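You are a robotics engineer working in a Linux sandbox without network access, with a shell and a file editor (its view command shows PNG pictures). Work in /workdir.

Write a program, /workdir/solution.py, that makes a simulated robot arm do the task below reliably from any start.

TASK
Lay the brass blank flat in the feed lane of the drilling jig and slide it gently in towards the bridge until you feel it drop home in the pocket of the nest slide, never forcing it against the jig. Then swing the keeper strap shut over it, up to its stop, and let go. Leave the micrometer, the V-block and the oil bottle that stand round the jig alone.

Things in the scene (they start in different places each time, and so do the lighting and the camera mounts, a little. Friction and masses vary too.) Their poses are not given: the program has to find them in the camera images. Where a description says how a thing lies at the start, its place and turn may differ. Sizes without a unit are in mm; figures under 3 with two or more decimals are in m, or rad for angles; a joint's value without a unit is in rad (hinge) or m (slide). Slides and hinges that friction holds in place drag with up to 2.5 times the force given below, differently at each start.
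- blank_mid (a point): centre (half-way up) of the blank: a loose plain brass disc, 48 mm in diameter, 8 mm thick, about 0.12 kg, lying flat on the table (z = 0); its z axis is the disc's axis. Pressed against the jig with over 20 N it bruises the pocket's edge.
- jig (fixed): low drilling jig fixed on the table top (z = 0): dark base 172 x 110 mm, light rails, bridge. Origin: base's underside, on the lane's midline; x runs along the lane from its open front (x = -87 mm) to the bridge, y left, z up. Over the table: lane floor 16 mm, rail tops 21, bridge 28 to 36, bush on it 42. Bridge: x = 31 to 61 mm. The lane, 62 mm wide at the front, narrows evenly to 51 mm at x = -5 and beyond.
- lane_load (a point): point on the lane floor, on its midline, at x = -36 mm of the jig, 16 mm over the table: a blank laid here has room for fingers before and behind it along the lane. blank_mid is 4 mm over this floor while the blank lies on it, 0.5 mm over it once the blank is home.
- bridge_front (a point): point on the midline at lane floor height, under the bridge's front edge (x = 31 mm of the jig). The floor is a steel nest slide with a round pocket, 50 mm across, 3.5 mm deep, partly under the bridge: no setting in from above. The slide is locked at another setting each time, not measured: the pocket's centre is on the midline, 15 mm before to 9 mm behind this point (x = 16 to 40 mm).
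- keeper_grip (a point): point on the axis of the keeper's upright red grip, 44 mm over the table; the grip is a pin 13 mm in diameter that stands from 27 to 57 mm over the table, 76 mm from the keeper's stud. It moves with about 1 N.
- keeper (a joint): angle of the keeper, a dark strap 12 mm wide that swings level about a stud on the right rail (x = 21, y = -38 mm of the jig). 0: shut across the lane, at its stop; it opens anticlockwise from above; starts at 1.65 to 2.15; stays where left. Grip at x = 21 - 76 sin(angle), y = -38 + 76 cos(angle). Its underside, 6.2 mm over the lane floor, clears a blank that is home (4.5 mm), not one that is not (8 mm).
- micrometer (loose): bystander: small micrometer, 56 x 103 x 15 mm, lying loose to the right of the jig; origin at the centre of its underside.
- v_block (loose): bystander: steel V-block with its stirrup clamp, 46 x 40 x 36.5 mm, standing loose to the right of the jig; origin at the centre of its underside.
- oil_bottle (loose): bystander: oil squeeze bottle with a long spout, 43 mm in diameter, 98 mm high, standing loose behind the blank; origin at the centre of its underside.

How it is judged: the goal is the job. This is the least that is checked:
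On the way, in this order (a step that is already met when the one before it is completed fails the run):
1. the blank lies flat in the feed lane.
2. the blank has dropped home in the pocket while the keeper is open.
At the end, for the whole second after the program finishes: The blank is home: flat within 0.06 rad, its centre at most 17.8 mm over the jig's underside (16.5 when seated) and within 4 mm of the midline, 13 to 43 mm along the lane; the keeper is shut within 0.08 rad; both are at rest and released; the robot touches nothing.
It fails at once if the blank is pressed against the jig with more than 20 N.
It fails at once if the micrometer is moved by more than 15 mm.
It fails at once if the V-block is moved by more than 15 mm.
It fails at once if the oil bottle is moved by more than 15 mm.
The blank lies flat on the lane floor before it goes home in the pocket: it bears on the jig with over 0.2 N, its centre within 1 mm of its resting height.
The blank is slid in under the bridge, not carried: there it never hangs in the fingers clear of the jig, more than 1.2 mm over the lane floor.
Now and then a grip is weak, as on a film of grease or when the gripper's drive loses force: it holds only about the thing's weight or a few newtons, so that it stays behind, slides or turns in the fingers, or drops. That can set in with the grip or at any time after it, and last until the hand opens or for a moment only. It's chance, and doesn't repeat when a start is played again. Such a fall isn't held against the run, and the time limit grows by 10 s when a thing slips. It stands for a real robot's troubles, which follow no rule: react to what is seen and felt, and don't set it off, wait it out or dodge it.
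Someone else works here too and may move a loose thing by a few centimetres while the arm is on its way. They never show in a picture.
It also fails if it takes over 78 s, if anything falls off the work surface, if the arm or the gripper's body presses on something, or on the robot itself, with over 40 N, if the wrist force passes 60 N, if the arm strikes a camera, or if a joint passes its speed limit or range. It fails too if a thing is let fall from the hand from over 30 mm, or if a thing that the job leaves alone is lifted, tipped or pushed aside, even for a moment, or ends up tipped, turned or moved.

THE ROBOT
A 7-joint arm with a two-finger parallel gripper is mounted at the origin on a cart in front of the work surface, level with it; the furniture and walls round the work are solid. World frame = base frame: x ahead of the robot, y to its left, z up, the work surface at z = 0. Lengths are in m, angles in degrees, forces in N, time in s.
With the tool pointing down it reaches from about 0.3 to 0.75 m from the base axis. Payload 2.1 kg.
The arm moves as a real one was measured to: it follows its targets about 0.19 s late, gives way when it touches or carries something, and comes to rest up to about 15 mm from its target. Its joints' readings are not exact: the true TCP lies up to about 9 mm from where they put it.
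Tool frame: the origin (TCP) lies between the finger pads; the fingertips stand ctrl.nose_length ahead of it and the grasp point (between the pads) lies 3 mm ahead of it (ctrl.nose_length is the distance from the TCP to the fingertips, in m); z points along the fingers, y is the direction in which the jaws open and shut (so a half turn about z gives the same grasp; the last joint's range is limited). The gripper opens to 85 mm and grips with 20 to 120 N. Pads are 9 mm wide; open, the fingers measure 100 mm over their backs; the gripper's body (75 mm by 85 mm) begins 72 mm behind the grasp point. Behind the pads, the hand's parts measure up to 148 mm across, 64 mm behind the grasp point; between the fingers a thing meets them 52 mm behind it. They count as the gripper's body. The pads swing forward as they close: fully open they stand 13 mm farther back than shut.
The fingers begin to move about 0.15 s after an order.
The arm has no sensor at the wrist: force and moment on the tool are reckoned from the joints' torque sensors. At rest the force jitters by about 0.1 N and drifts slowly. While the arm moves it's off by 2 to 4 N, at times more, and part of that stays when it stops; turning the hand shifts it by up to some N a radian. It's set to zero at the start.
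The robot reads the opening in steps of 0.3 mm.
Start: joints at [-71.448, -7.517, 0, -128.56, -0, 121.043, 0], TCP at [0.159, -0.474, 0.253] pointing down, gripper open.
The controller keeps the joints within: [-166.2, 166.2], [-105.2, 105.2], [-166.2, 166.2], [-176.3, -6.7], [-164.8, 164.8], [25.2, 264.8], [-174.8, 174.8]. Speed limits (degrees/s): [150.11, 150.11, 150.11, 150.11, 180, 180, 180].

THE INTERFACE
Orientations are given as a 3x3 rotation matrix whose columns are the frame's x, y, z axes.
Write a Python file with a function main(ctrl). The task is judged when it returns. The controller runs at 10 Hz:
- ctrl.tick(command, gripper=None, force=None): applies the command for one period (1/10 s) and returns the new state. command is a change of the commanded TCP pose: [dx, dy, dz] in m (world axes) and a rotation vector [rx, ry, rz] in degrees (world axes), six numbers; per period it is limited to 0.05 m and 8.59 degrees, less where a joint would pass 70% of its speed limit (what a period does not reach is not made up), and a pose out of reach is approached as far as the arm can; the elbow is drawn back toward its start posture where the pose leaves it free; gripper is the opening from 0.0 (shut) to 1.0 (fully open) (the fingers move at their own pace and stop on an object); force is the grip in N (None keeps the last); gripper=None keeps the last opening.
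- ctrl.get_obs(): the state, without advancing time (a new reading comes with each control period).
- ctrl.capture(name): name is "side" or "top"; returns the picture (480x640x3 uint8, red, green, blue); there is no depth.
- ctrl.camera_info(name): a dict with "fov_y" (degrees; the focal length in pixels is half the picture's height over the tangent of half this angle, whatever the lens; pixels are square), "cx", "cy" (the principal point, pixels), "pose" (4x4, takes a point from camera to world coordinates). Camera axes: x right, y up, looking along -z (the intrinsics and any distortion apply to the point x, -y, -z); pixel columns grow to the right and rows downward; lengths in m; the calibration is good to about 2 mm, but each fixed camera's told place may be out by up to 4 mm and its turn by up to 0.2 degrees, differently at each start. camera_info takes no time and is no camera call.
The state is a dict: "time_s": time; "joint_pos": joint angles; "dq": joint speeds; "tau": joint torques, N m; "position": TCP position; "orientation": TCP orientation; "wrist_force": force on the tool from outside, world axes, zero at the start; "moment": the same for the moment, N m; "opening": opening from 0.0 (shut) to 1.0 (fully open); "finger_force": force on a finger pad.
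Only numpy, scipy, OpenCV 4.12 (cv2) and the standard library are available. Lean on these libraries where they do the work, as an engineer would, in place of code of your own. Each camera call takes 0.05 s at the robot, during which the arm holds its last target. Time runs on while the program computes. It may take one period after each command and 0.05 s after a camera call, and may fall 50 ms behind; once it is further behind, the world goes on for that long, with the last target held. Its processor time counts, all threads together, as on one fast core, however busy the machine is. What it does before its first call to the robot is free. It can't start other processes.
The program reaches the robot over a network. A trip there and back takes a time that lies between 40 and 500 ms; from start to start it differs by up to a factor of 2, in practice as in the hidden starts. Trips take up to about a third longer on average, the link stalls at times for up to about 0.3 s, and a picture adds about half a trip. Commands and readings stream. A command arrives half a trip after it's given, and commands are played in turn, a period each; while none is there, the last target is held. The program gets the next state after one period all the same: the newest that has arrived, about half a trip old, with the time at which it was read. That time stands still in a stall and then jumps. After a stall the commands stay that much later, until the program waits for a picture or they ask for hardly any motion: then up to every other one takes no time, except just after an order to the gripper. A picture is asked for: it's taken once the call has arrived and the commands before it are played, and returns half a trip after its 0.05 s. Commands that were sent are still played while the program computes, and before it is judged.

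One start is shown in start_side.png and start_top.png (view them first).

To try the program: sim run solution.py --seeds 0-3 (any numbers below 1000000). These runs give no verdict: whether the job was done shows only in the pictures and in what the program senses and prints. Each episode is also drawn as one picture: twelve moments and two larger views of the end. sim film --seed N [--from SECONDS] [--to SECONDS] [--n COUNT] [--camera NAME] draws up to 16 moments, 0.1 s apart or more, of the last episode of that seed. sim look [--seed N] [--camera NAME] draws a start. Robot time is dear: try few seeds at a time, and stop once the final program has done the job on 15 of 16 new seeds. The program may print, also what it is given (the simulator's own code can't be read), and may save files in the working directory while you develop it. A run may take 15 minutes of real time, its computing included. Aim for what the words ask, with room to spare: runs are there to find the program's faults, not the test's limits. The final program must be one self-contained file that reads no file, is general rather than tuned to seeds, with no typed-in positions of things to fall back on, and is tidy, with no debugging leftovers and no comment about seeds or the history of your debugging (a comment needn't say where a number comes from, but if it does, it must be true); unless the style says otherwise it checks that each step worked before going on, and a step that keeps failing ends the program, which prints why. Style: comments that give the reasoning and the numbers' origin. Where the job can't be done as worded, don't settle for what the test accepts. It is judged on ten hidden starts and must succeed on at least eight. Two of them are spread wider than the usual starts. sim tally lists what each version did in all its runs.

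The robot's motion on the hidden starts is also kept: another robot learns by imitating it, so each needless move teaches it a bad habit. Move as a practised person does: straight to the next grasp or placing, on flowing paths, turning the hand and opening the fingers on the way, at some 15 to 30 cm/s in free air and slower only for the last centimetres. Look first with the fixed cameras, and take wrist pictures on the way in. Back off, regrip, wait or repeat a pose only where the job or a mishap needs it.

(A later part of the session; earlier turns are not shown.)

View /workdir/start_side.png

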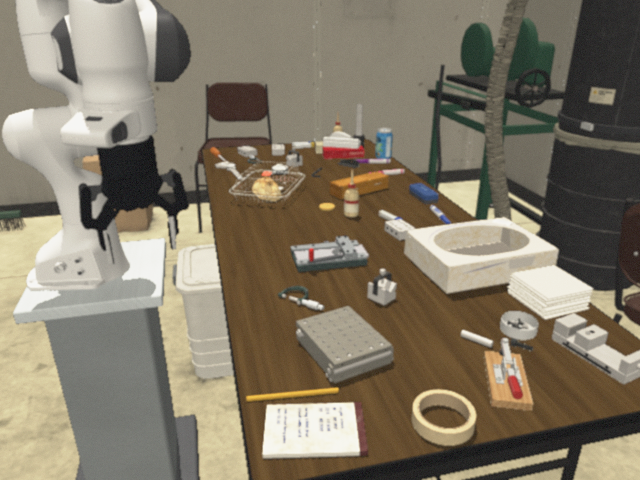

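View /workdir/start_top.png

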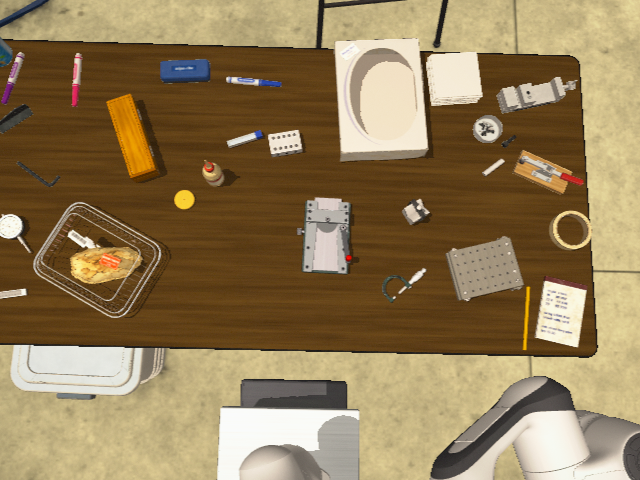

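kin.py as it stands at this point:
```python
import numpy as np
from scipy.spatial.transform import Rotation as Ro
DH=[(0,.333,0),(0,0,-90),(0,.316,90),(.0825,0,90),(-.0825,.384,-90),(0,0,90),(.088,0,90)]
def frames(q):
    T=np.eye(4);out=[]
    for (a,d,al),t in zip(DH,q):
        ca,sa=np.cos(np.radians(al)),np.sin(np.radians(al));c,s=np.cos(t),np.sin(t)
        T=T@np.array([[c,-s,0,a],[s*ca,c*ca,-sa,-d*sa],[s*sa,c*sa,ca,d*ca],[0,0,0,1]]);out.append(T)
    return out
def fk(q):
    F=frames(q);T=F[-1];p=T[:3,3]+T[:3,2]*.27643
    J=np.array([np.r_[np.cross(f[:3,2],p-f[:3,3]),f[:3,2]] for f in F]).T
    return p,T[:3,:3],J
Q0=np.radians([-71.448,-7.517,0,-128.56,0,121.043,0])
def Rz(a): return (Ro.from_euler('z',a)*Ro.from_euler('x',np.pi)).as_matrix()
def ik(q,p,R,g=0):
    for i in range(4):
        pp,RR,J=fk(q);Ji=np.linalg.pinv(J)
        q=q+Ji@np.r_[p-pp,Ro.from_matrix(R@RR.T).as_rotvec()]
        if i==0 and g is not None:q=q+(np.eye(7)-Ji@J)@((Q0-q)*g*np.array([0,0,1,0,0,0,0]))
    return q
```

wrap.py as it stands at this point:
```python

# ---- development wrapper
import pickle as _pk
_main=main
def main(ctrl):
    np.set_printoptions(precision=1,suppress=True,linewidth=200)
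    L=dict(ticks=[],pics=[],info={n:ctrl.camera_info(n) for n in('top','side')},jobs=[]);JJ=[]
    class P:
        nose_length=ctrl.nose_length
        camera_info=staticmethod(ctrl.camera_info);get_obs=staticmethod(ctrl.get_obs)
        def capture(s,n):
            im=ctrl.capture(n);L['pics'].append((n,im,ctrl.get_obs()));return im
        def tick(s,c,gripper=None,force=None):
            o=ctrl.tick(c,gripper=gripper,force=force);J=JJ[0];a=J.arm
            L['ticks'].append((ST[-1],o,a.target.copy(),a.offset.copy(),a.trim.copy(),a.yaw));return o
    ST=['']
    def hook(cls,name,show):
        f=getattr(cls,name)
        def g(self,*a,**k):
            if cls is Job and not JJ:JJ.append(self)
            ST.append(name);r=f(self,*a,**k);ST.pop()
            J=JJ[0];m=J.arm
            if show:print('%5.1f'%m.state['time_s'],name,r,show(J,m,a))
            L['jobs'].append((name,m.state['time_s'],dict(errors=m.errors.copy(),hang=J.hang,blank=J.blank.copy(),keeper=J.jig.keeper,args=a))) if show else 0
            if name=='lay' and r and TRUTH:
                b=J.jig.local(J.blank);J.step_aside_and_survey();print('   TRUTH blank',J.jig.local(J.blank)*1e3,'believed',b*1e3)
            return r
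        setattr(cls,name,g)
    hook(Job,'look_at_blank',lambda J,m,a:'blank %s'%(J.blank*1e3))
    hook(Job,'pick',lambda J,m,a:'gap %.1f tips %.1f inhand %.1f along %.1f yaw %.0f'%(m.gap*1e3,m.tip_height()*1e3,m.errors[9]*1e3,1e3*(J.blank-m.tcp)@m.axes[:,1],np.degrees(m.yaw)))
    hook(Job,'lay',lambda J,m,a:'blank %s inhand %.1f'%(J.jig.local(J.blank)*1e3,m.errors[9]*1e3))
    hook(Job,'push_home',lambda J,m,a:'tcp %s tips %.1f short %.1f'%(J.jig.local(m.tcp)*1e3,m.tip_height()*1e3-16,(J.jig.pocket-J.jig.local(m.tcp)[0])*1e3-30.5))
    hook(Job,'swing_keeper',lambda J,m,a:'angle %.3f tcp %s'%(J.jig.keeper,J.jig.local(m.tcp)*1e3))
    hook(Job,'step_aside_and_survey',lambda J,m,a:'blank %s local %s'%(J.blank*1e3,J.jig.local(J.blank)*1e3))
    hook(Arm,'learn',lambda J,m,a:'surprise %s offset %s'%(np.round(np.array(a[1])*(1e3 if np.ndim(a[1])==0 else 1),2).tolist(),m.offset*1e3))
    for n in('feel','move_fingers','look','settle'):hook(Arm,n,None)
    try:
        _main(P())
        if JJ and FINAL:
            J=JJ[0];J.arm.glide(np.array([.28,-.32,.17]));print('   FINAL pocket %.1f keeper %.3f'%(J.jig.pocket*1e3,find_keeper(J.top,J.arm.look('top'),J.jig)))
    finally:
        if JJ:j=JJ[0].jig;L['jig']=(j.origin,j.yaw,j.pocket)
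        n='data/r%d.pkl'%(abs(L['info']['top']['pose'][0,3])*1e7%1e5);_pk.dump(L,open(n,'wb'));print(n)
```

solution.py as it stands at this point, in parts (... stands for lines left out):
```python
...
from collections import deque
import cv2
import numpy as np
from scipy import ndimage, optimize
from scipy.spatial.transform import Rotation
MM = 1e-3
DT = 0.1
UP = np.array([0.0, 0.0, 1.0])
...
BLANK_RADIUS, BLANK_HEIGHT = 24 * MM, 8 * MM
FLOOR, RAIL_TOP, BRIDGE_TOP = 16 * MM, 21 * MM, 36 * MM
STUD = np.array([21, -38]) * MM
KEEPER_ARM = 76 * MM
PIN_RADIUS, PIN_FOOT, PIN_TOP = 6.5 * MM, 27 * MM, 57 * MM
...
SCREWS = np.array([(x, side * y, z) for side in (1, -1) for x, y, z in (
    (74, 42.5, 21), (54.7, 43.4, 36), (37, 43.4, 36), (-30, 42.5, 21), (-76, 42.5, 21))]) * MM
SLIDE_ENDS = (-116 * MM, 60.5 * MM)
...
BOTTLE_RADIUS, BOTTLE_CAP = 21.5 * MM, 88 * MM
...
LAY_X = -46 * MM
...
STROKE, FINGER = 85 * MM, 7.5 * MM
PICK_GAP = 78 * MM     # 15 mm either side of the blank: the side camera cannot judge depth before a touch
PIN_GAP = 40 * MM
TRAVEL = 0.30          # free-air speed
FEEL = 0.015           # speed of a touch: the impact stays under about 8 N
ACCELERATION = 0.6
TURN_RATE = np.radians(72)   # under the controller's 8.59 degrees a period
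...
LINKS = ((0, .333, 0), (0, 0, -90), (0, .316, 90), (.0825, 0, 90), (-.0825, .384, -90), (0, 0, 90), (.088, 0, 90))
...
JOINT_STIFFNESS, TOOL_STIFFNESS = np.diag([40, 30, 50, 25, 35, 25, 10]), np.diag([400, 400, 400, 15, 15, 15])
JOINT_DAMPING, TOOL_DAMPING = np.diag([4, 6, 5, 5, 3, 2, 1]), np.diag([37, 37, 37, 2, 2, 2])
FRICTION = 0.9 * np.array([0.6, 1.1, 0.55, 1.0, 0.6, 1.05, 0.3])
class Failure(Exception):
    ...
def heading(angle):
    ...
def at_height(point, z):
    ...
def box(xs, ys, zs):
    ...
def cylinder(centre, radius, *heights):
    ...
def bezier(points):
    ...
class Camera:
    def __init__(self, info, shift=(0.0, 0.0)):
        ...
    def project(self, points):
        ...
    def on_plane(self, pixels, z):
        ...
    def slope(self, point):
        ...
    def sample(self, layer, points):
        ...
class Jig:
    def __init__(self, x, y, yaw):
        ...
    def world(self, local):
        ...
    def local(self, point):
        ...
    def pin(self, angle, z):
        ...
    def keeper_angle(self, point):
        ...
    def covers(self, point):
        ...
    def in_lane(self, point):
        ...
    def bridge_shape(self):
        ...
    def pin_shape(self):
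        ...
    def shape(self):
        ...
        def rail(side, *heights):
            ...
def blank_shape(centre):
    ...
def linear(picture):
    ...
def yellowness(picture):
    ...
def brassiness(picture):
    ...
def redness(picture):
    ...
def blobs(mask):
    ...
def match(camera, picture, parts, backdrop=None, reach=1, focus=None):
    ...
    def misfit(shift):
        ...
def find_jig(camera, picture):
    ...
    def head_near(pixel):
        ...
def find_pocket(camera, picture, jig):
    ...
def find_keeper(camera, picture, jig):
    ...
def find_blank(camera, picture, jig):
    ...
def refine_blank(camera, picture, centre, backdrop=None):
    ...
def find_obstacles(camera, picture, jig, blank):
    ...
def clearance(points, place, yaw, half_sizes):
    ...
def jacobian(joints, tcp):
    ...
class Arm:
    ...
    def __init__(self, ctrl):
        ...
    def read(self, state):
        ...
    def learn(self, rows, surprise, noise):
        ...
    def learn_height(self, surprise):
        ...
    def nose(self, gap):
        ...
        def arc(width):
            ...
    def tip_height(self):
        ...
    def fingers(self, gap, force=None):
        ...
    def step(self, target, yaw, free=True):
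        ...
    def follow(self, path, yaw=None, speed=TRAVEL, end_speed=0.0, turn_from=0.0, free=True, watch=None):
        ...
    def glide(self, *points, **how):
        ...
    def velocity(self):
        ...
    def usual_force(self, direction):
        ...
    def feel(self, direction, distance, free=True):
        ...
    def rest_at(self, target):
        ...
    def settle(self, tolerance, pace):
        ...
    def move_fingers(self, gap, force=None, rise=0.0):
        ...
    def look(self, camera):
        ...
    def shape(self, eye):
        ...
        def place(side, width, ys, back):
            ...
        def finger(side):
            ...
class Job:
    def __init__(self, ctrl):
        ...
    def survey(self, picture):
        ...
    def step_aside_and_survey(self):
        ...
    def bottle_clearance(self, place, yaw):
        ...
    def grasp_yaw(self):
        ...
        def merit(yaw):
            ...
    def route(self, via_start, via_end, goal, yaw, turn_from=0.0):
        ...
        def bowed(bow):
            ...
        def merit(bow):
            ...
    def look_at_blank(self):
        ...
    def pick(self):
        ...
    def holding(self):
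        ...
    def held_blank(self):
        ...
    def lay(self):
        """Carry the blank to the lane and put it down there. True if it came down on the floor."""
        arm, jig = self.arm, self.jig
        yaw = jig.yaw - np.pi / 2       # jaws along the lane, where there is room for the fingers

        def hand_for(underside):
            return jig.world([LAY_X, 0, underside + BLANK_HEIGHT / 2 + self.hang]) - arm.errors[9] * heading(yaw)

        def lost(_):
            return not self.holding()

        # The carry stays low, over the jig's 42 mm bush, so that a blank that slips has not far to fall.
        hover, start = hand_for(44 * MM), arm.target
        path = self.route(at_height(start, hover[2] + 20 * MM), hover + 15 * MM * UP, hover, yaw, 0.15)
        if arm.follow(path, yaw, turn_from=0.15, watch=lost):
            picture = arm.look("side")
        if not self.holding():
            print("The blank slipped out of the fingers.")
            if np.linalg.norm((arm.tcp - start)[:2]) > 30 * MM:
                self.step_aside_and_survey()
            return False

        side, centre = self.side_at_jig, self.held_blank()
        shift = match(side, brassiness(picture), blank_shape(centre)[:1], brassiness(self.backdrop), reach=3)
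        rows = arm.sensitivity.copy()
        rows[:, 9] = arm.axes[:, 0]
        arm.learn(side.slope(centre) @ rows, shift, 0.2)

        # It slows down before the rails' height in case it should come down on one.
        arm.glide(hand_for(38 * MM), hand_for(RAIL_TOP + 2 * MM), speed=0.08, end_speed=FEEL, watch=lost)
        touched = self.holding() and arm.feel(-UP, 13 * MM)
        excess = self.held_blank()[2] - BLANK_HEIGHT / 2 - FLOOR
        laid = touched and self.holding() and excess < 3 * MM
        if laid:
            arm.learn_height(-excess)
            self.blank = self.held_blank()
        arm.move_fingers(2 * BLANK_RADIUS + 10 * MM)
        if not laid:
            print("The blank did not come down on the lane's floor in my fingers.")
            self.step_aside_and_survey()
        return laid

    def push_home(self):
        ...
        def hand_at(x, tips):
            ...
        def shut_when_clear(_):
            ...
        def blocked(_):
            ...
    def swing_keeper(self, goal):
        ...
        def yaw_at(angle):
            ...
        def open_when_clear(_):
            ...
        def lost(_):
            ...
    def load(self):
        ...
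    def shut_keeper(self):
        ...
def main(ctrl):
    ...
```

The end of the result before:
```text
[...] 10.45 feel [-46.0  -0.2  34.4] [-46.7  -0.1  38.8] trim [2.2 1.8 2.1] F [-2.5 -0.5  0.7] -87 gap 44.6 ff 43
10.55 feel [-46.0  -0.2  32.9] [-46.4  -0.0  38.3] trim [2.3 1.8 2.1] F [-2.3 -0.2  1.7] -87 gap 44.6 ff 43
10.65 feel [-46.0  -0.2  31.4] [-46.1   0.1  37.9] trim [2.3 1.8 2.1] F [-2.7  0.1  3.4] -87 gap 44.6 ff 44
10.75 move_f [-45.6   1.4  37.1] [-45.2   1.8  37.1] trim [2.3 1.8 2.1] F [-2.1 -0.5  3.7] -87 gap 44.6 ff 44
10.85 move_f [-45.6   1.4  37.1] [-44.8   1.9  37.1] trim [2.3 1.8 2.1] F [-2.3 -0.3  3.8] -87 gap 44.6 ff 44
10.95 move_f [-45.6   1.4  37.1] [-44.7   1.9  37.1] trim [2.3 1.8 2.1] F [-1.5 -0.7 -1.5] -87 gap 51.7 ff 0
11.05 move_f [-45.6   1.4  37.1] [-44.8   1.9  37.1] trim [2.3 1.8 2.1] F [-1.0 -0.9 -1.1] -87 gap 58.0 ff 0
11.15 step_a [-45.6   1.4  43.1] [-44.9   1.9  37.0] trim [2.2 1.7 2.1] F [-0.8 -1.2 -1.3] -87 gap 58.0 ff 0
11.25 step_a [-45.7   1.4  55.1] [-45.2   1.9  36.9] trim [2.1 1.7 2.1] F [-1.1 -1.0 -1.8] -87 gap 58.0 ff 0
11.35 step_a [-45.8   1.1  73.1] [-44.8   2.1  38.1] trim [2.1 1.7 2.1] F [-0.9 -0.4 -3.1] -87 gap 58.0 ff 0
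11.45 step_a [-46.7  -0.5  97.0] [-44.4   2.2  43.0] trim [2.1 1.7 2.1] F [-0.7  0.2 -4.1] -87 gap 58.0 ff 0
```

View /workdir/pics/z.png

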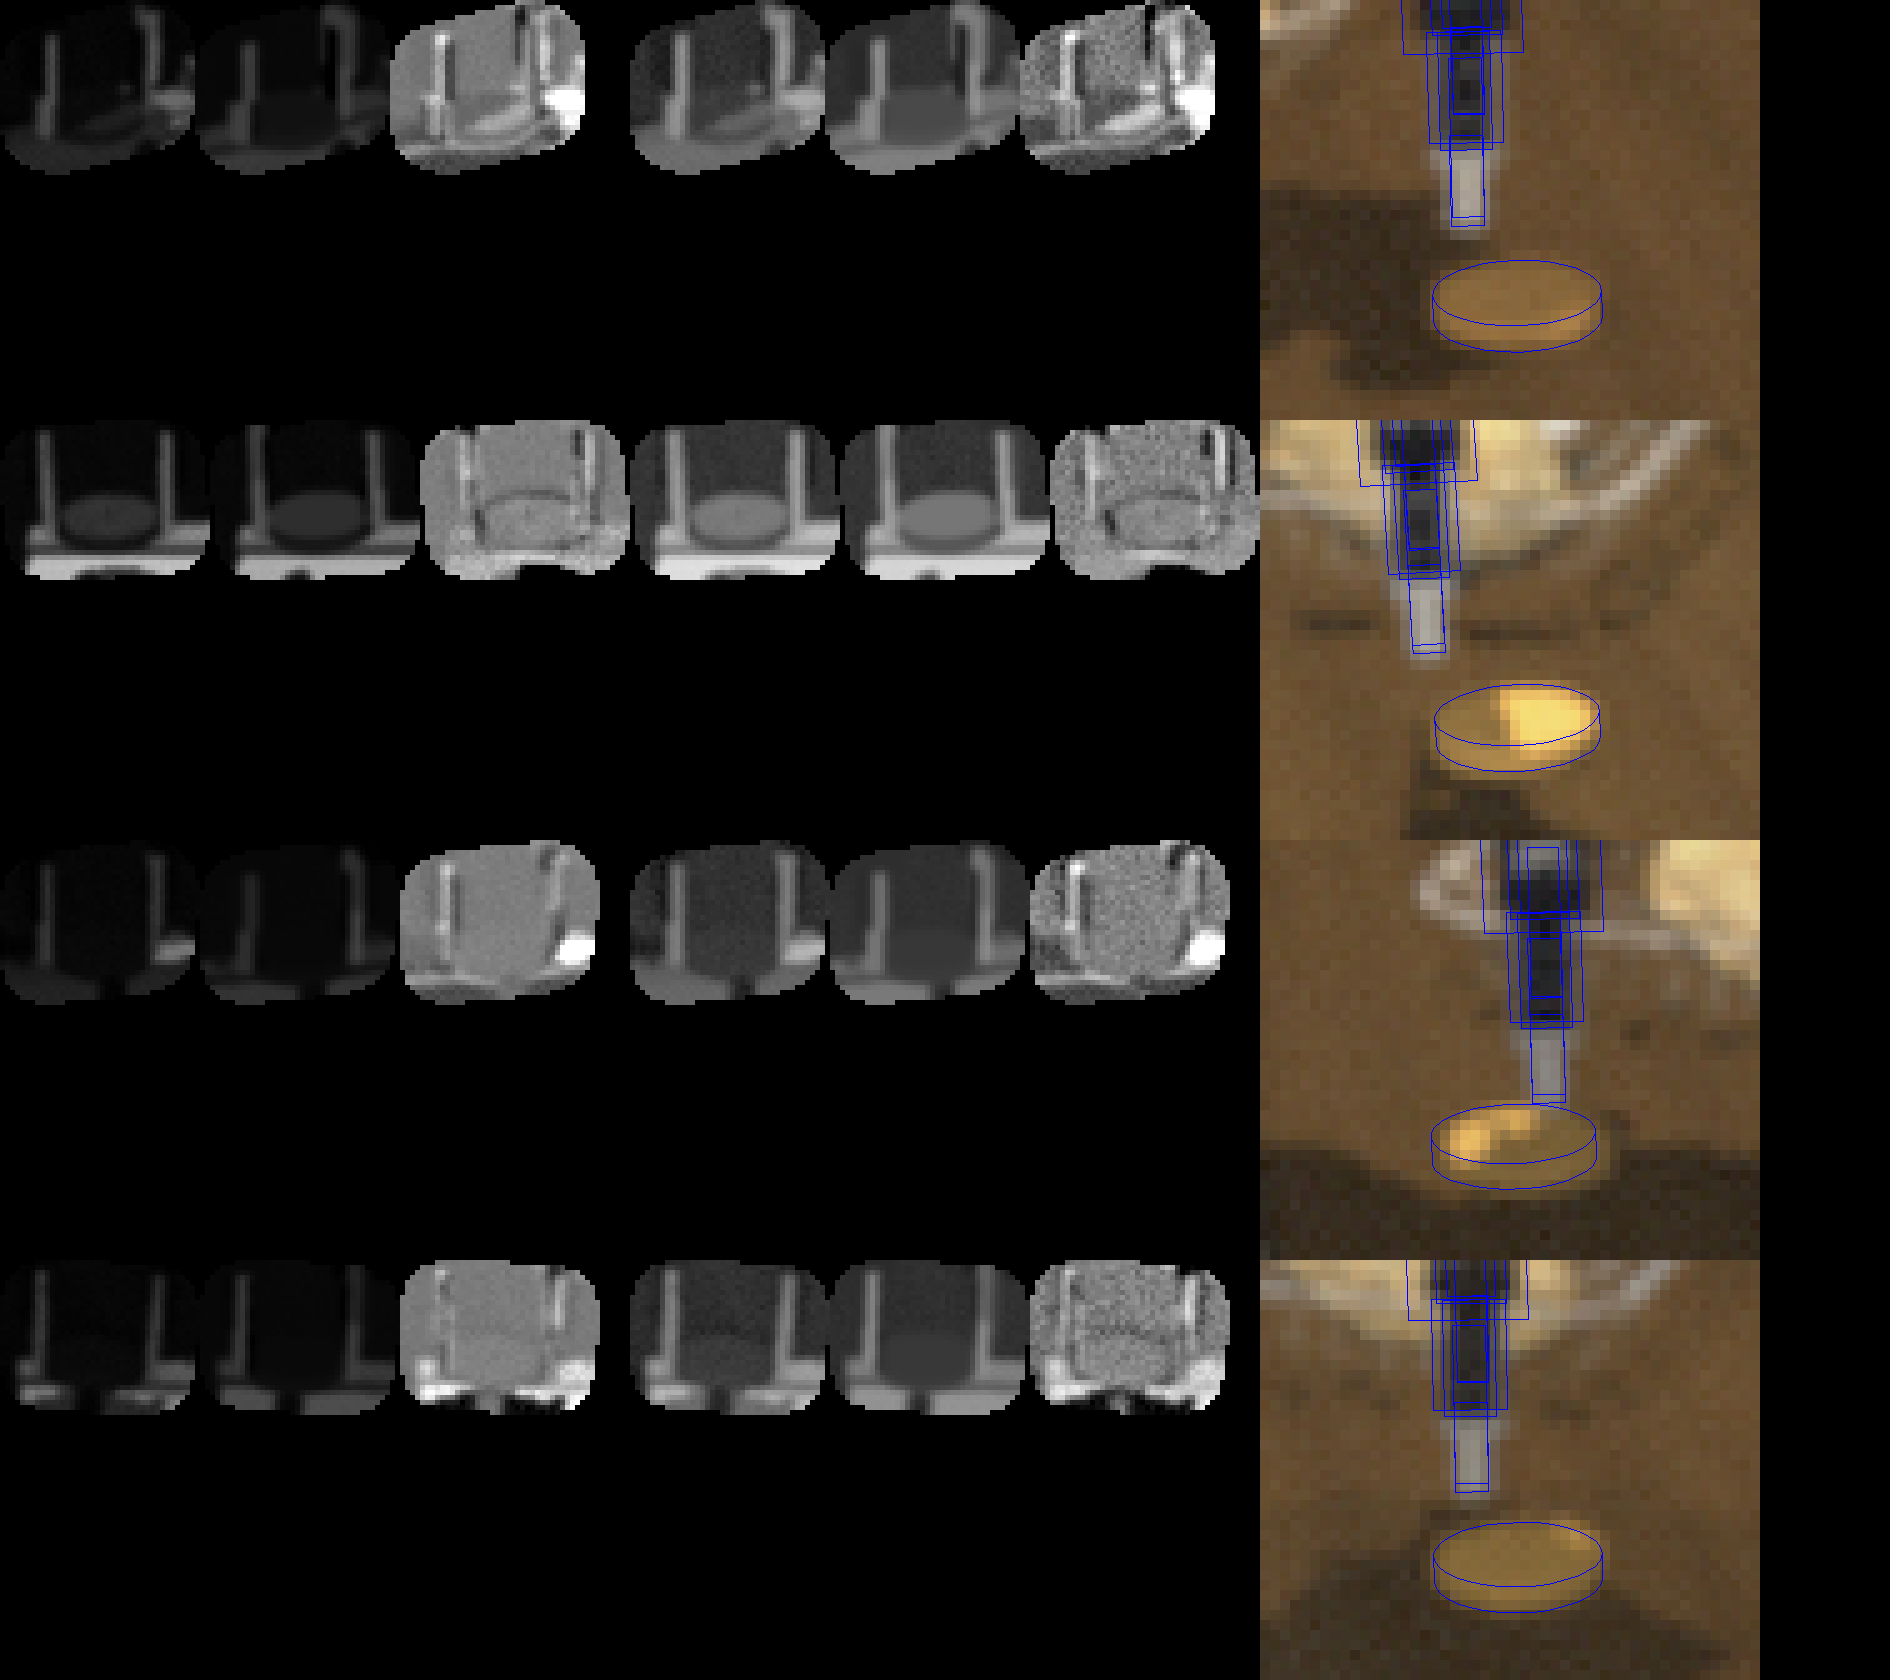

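```bash
cd /workdir; cat > cap.py <<'E'
import pickle,dbg,glob
from solution import *
from kin import frames
np.set_printoptions(precision=2,suppress=True,linewidth=200)
items=[]
log,pics,ti,si=pickle.load(open('data/e1.pkl','rb'))
for n in ('pre','touch','jig','jigtouch'):items.append(('e1'+n,ti,pics[n][0],pics[n][2]))
for f in 'r70648 r93145 r38332 r93162 r10945'.split():
    L=pickle.load(open('data/%s.pkl'%f,'rb'))
    items+=[(f,L['info']['top'],im,o) for n,im,o in L['pics'][2:] if n=='top'][:1]
t=[]
for f,info,im,o in items:
    c=Camera(info);P=o['position']-o['orientation'][:,2]*(.27643+.055);u,v=c.project(P).round().astype(int);z=6
    r=cv2.resize(np.pad(im,((40,40),(40,40),(0,0)))[v:v+80,u:u+80],None,fx=z,fy=z,interpolation=cv2.INTER_CUBIC).copy()
    cv2.polylines(r,[cv2.convexHull(((c.project(cylinder(P,.033,P[2]))-(u-40,v-40)+.5)*z).astype(np.int32))],True,(255,0,0));t.append(r)
dbg.save(t,3)
E
python3 cap.py
```

View /workdir/pics/z.png

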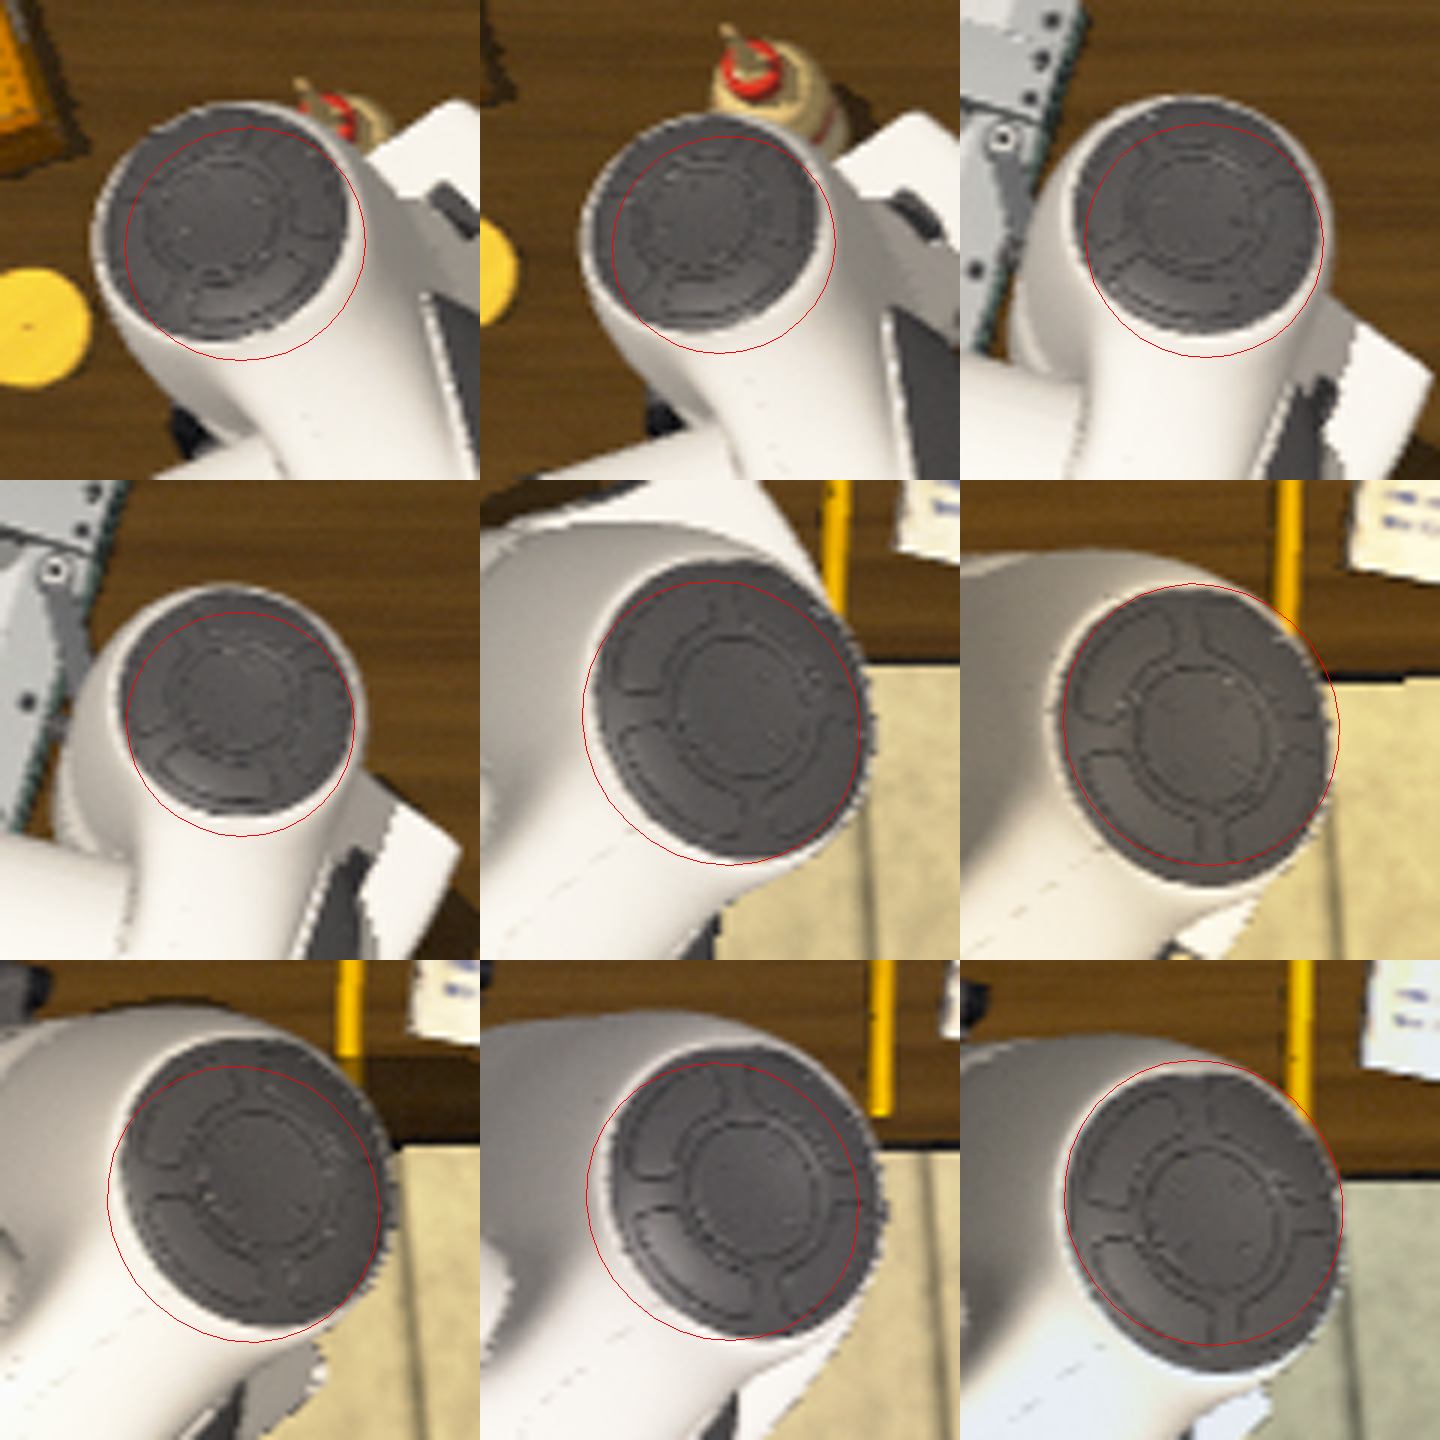

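```bash
cd /workdir; python3 - <<'E'
s=open('solution.py').read()
a=s.index("        side, centre = self.side_at_jig, self.held_blank()");b=s.index("        # It slows down before")
s=s[:a]+'''        side = self.side_at_jig
        parts, fingers = arm.shape(side.place)
        shift = match(side, picture[..., 2], parts[:5] + blank_shape(self.held_blank()) + parts[5:], self.backdrop[..., 2], 4, fingers)
        arm.learn(side.slope(arm.tcp) @ arm.sensitivity, shift, 0.3)

'''+s[b:]
open('solution.py','w').write(s)
s=open('wrap.py').read()
s=s.replace("im=ctrl.capture(n);L['pics'].append((n,im,ctrl.get_obs()));return im","""
            if BOTH and n=='side' and len(L['pics'])>=2:im=ctrl.capture('top');L['pics'].append(('top+',im,ctrl.get_obs()))
            im=ctrl.capture(n);L['pics'].append((n,im,ctrl.get_obs()));return im""").replace("L['ticks'].append(","L.setdefault('cmd',[]).append(np.array(c));L['ticks'].append(").replace("_main=main","_main=main;BOTH=TRUTH")
open('wrap.py','w').write(s)
E
. mk.sh; mk 1 0; sim run dev.py --seeds 5-10 | grep -v drawn
```

```text
seed 5: ran (33.72 s, 0.2 s of it while the program computed)
  peaks (forces smoothed over 0.04 s; joint_speed as a share of its limit): {'wrist_N': 11.13, 'joint_speed': 0.45}
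  printed:
      5.0 learn None surprise [-2.86, 0.48] offset [-7.8  3.3 -1.8]
      5.0 look_at_blank True blank [572.9 261.7   4. ]
      6.5 learn None surprise -1.37 offset [-7.6  5.5 -3.2]
      7.1 pick True gap 44.9 tips 0.3 inhand -1.8 along 6.3 yaw -12
    The blank slipped out of the fingers.
      7.7 lay False blank [-33.4 342.6   4. ] inhand -1.8
      9.4 look_at_blank True blank [572.9 261.7   4. ]
     11.1 learn None surprise -0.31 offset [-7.5  5.6 -3.5]
     11.7 pick True gap 44.9 tips 0.5 inhand -1.7 along 3.2 yaw -12
     14.4 learn None surprise [-0.53, -0.35] offset [-6.1  7.7 -3.1]
     15.8 learn None surprise -0.31 offset [-6.1  8.1 -3.2]
     16.3 lay True blank [-46.7   1.7  20.2] inhand -1.7
     19.2 step_aside_and_survey None blank [515.5 -78.2  20. ] local [-46.4  -1.9  20. ]
       TRUTH blank [-46.4  -1.9  20. ] believed [-46.7   1.7  20.2]
     23.9 push_home True tcp [-11.9  -1.4  39.5] tips 1.3 short -1.4
     32.4 swing_keeper True angle -0.001 tcp [ 23.5  38.3 110.9]
    The blank is home and the keeper is shut.
    data/r48853.pkl
seed 6: ran (31.1 s, 0.22 s of it while the program computed)
  peaks (forces smoothed over 0.04 s; joint_speed as a share of its limit): {'wrist_N': 12.42, 'joint_speed': 0.46}
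  printed:
      5.1 learn None surprise [-2.22, 0.48] offset [-6.1  1.6 -1.5]
      5.1 look_at_blank True blank [496.9 215.7   4. ]
      6.6 learn None surprise -1.3 offset [-6.   3.7 -2.7]
      7.2 pick True gap 44.9 tips 0.7 inhand -1.1 along 5.2 yaw -10
      9.7 learn None surprise [-0.27, -0.22] offset [-5.4  4.8 -2.7]
     11.0 learn None surprise -0.22 offset [-5.5  5.1 -2.8]
     11.4 lay True blank [-48.6   0.8  20.1] inhand -1.1
     14.5 step_aside_and_survey None blank [495.7  31.2  20. ] local [-48.   -1.7  20. ]
       TRUTH blank [-48.   -1.7  20. ] believed [-48.6   0.8  20.1]
     20.0 push_home True tcp [ 9.8 -1.2 39.5] tips 1.3 short -0.5
     29.8 swing_keeper True angle 0.003 tcp [ 22.3  37.6 111.6]
    The blank is home and the keeper is shut.
    data/r35497.pkl
seed 7: ran (28.36 s, 0.22 s of it while the program computed)
  peaks (forces smoothed over 0.04 s; joint_speed as a share of its limit): {'wrist_N': 13.16, 'joint_speed': 0.46}
  printed:
      4.6 learn None surprise [-1.83, -0.53] offset [-4.6  3.8  0.4]
      4.6 look_at_blank True blank [435.3 235.1   4. ]
      5.9 learn None surprise -3.1 offset [-4.2  8.7 -2.4]
      6.5 pick True gap 44.9 tips 0.6 inhand -0.7 along 6.8 yaw -8
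      9.2 learn None surprise [-0.63, 2.55] offset [-5.3 -0.7 -2.5]
     10.4 learn None surprise -0.38 offset [-5.3 -0.1 -2.7]
     10.8 lay True blank [-48.4  -0.6  20.2] inhand -0.7
     14.0 step_aside_and_survey None blank [451.  -21.1  20. ] local [-47.5   3.2  20. ]
       TRUTH blank [-47.5   3.2  20. ] believed [-48.4  -0.6  20.2]
     18.9 push_home True tcp [-6.7 -1.2 39.5] tips 1.3 short -1.3
     27.0 swing_keeper True angle 0.002 tcp [ 20.5  37.4 109.5]
    The blank is home and the keeper is shut.
    data/r11373.pkl
seed 8: ran (40.46 s, 0.33 s of it while the program computed)
  peaks (forces smoothed over 0.04 s; joint_speed as a share of its limit): {'wrist_N': 14.02, 'joint_speed': 0.45}; upsets: ['blank was moved 16 mm at 3.4 s']
  printed:
      5.2 learn None surprise [-2.77, 0.18] offset [-7.3  3.1 -0.9]
      5.2 look_at_blank True blank [465.7 245.1   4. ]
      6.8 learn None surprise -1.92 offset [-7.2  6.  -2.7]
      7.4 pick True gap 44.9 tips 0.7 inhand -0.6 along 5.9 yaw -13
     10.1 learn None surprise [-0.8, 3.41] offset [-10.   -5.2  -2.9]
    The blank did not come down on the lane's floor in my fingers.
     13.9 step_aside_and_survey None blank [533.6 -56.2  22.5] local [-39.9   9.5  22.5]
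     13.9 lay False blank [-39.9   9.5  22.5] inhand -0.6
     16.8 look_at_blank True blank [533.6 -56.2  22.5]
     19.5 pick True gap 40.9 tips 16.0 inhand -1.7 along 8.3 yaw -80
     21.6 learn None surprise [0.32, -1.59] offset [-8.6 -1.1 -3.1]
     22.9 learn None surprise -2.79 offset [-7.9  2.4 -4.6]
     23.3 lay True blank [-44.8   3.2  21.3] inhand -1.7
     26.3 step_aside_and_survey None blank [534.9 -76.4  22.5] local [-42.1 -10.7  22.5]
       TRUTH blank [-42.1 -10.7  22.5] believed [-44.8   3.2  21.3]
     31.4 push_home True tcp [ 5.9 -2.2 39.3] tips 1.1 short 0.6
     39.1 swing_keeper True angle 0.004 tcp [ 21.   38.5 110.2]
    The blank is home and the keeper is shut.
    data/r38011.pkl
seed 9: ran (29.53 s, 0.27 s of it while the program computed)
  peaks (forces smoothed over 0.04 s; joint_speed as a share of its limit): {'wrist_N': 12.43, 'joint_speed': 0.46}; upsets: ['blank was moved 22 mm at 3.5 s']
  printed:
      5.1 learn None surprise [-0.77, 0.21] offset [-2.2  0.7 -0.7]
      5.1 look_at_blank True blank [573.1 250.2   4. ]
      6.6 learn None surprise -2.46 offset [-1.5  4.8 -3. ]
      7.3 pick True gap 44.6 tips 0.3 inhand -1.5 along 8.2 yaw -12
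     10.4 learn None surprise [-0.31, -1.21] offset [ 0.2  9.3 -2.3]
     11.6 learn None surprise -0.75 offset [ 0.3 10.2 -2.7]
     12.0 lay True blank [-47.1   0.4  20.4] inhand -1.5
     14.7 step_aside_and_survey None blank [ 442.5 -107.5   20. ] local [-47.2  -1.5  20. ]
       TRUTH blank [-47.2  -1.5  20. ] believed [-47.1   0.4  20.4]
     19.7 push_home True tcp [ 4.4 -0.4 39.4] tips 1.3 short -1.9
     28.2 swing_keeper True angle 0.037 tcp [ 18.   36.9 111.1]
    The blank is home and the keeper is shut.
    data/r12205.pkl
seed 10: ran (28.88 s, 0.28 s of it while the program computed)
  peaks (forces smoothed over 0.04 s; joint_speed as a share of its limit): {'wrist_N': 13.92, 'joint_speed': 0.46}
  printed:
      4.9 learn None surprise [-2.18, 0.5] offset [-6.1  1.1 -1.6]
      4.9 look_at_blank True blank [461.3 264.2   4. ]
      6.4 learn None surprise -1.22 offset [-6.   2.9 -2.7]
      7.0 pick True gap 44.6 tips 0.6 inhand -3.2 along 0.5 yaw 32
     10.4 learn None surprise [-0.37, -1.55] offset [-3.8 10.2 -2.7]
     11.6 learn None surprise -0.27 offset [-3.7 10.7 -2.8]
     12.0 lay True blank [-48.4   1.   20.1] inhand -3.2
     14.7 step_aside_and_survey None blank [ 456.5 -154.3   20. ] local [-47.7  -2.   20. ]
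       TRUTH blank [-47.7  -2.   20. ] believed [-48.4   1.   20.1]
     19.4 push_home True tcp [-1.6 -0.5 39.2] tips 1.1 short -0.9
     27.5 swing_keeper True angle 0.000 tcp [ 22.8  37.7 111.2]
    The blank is home and the keeper is shut.
    data/r73454.pkl
6 run
```

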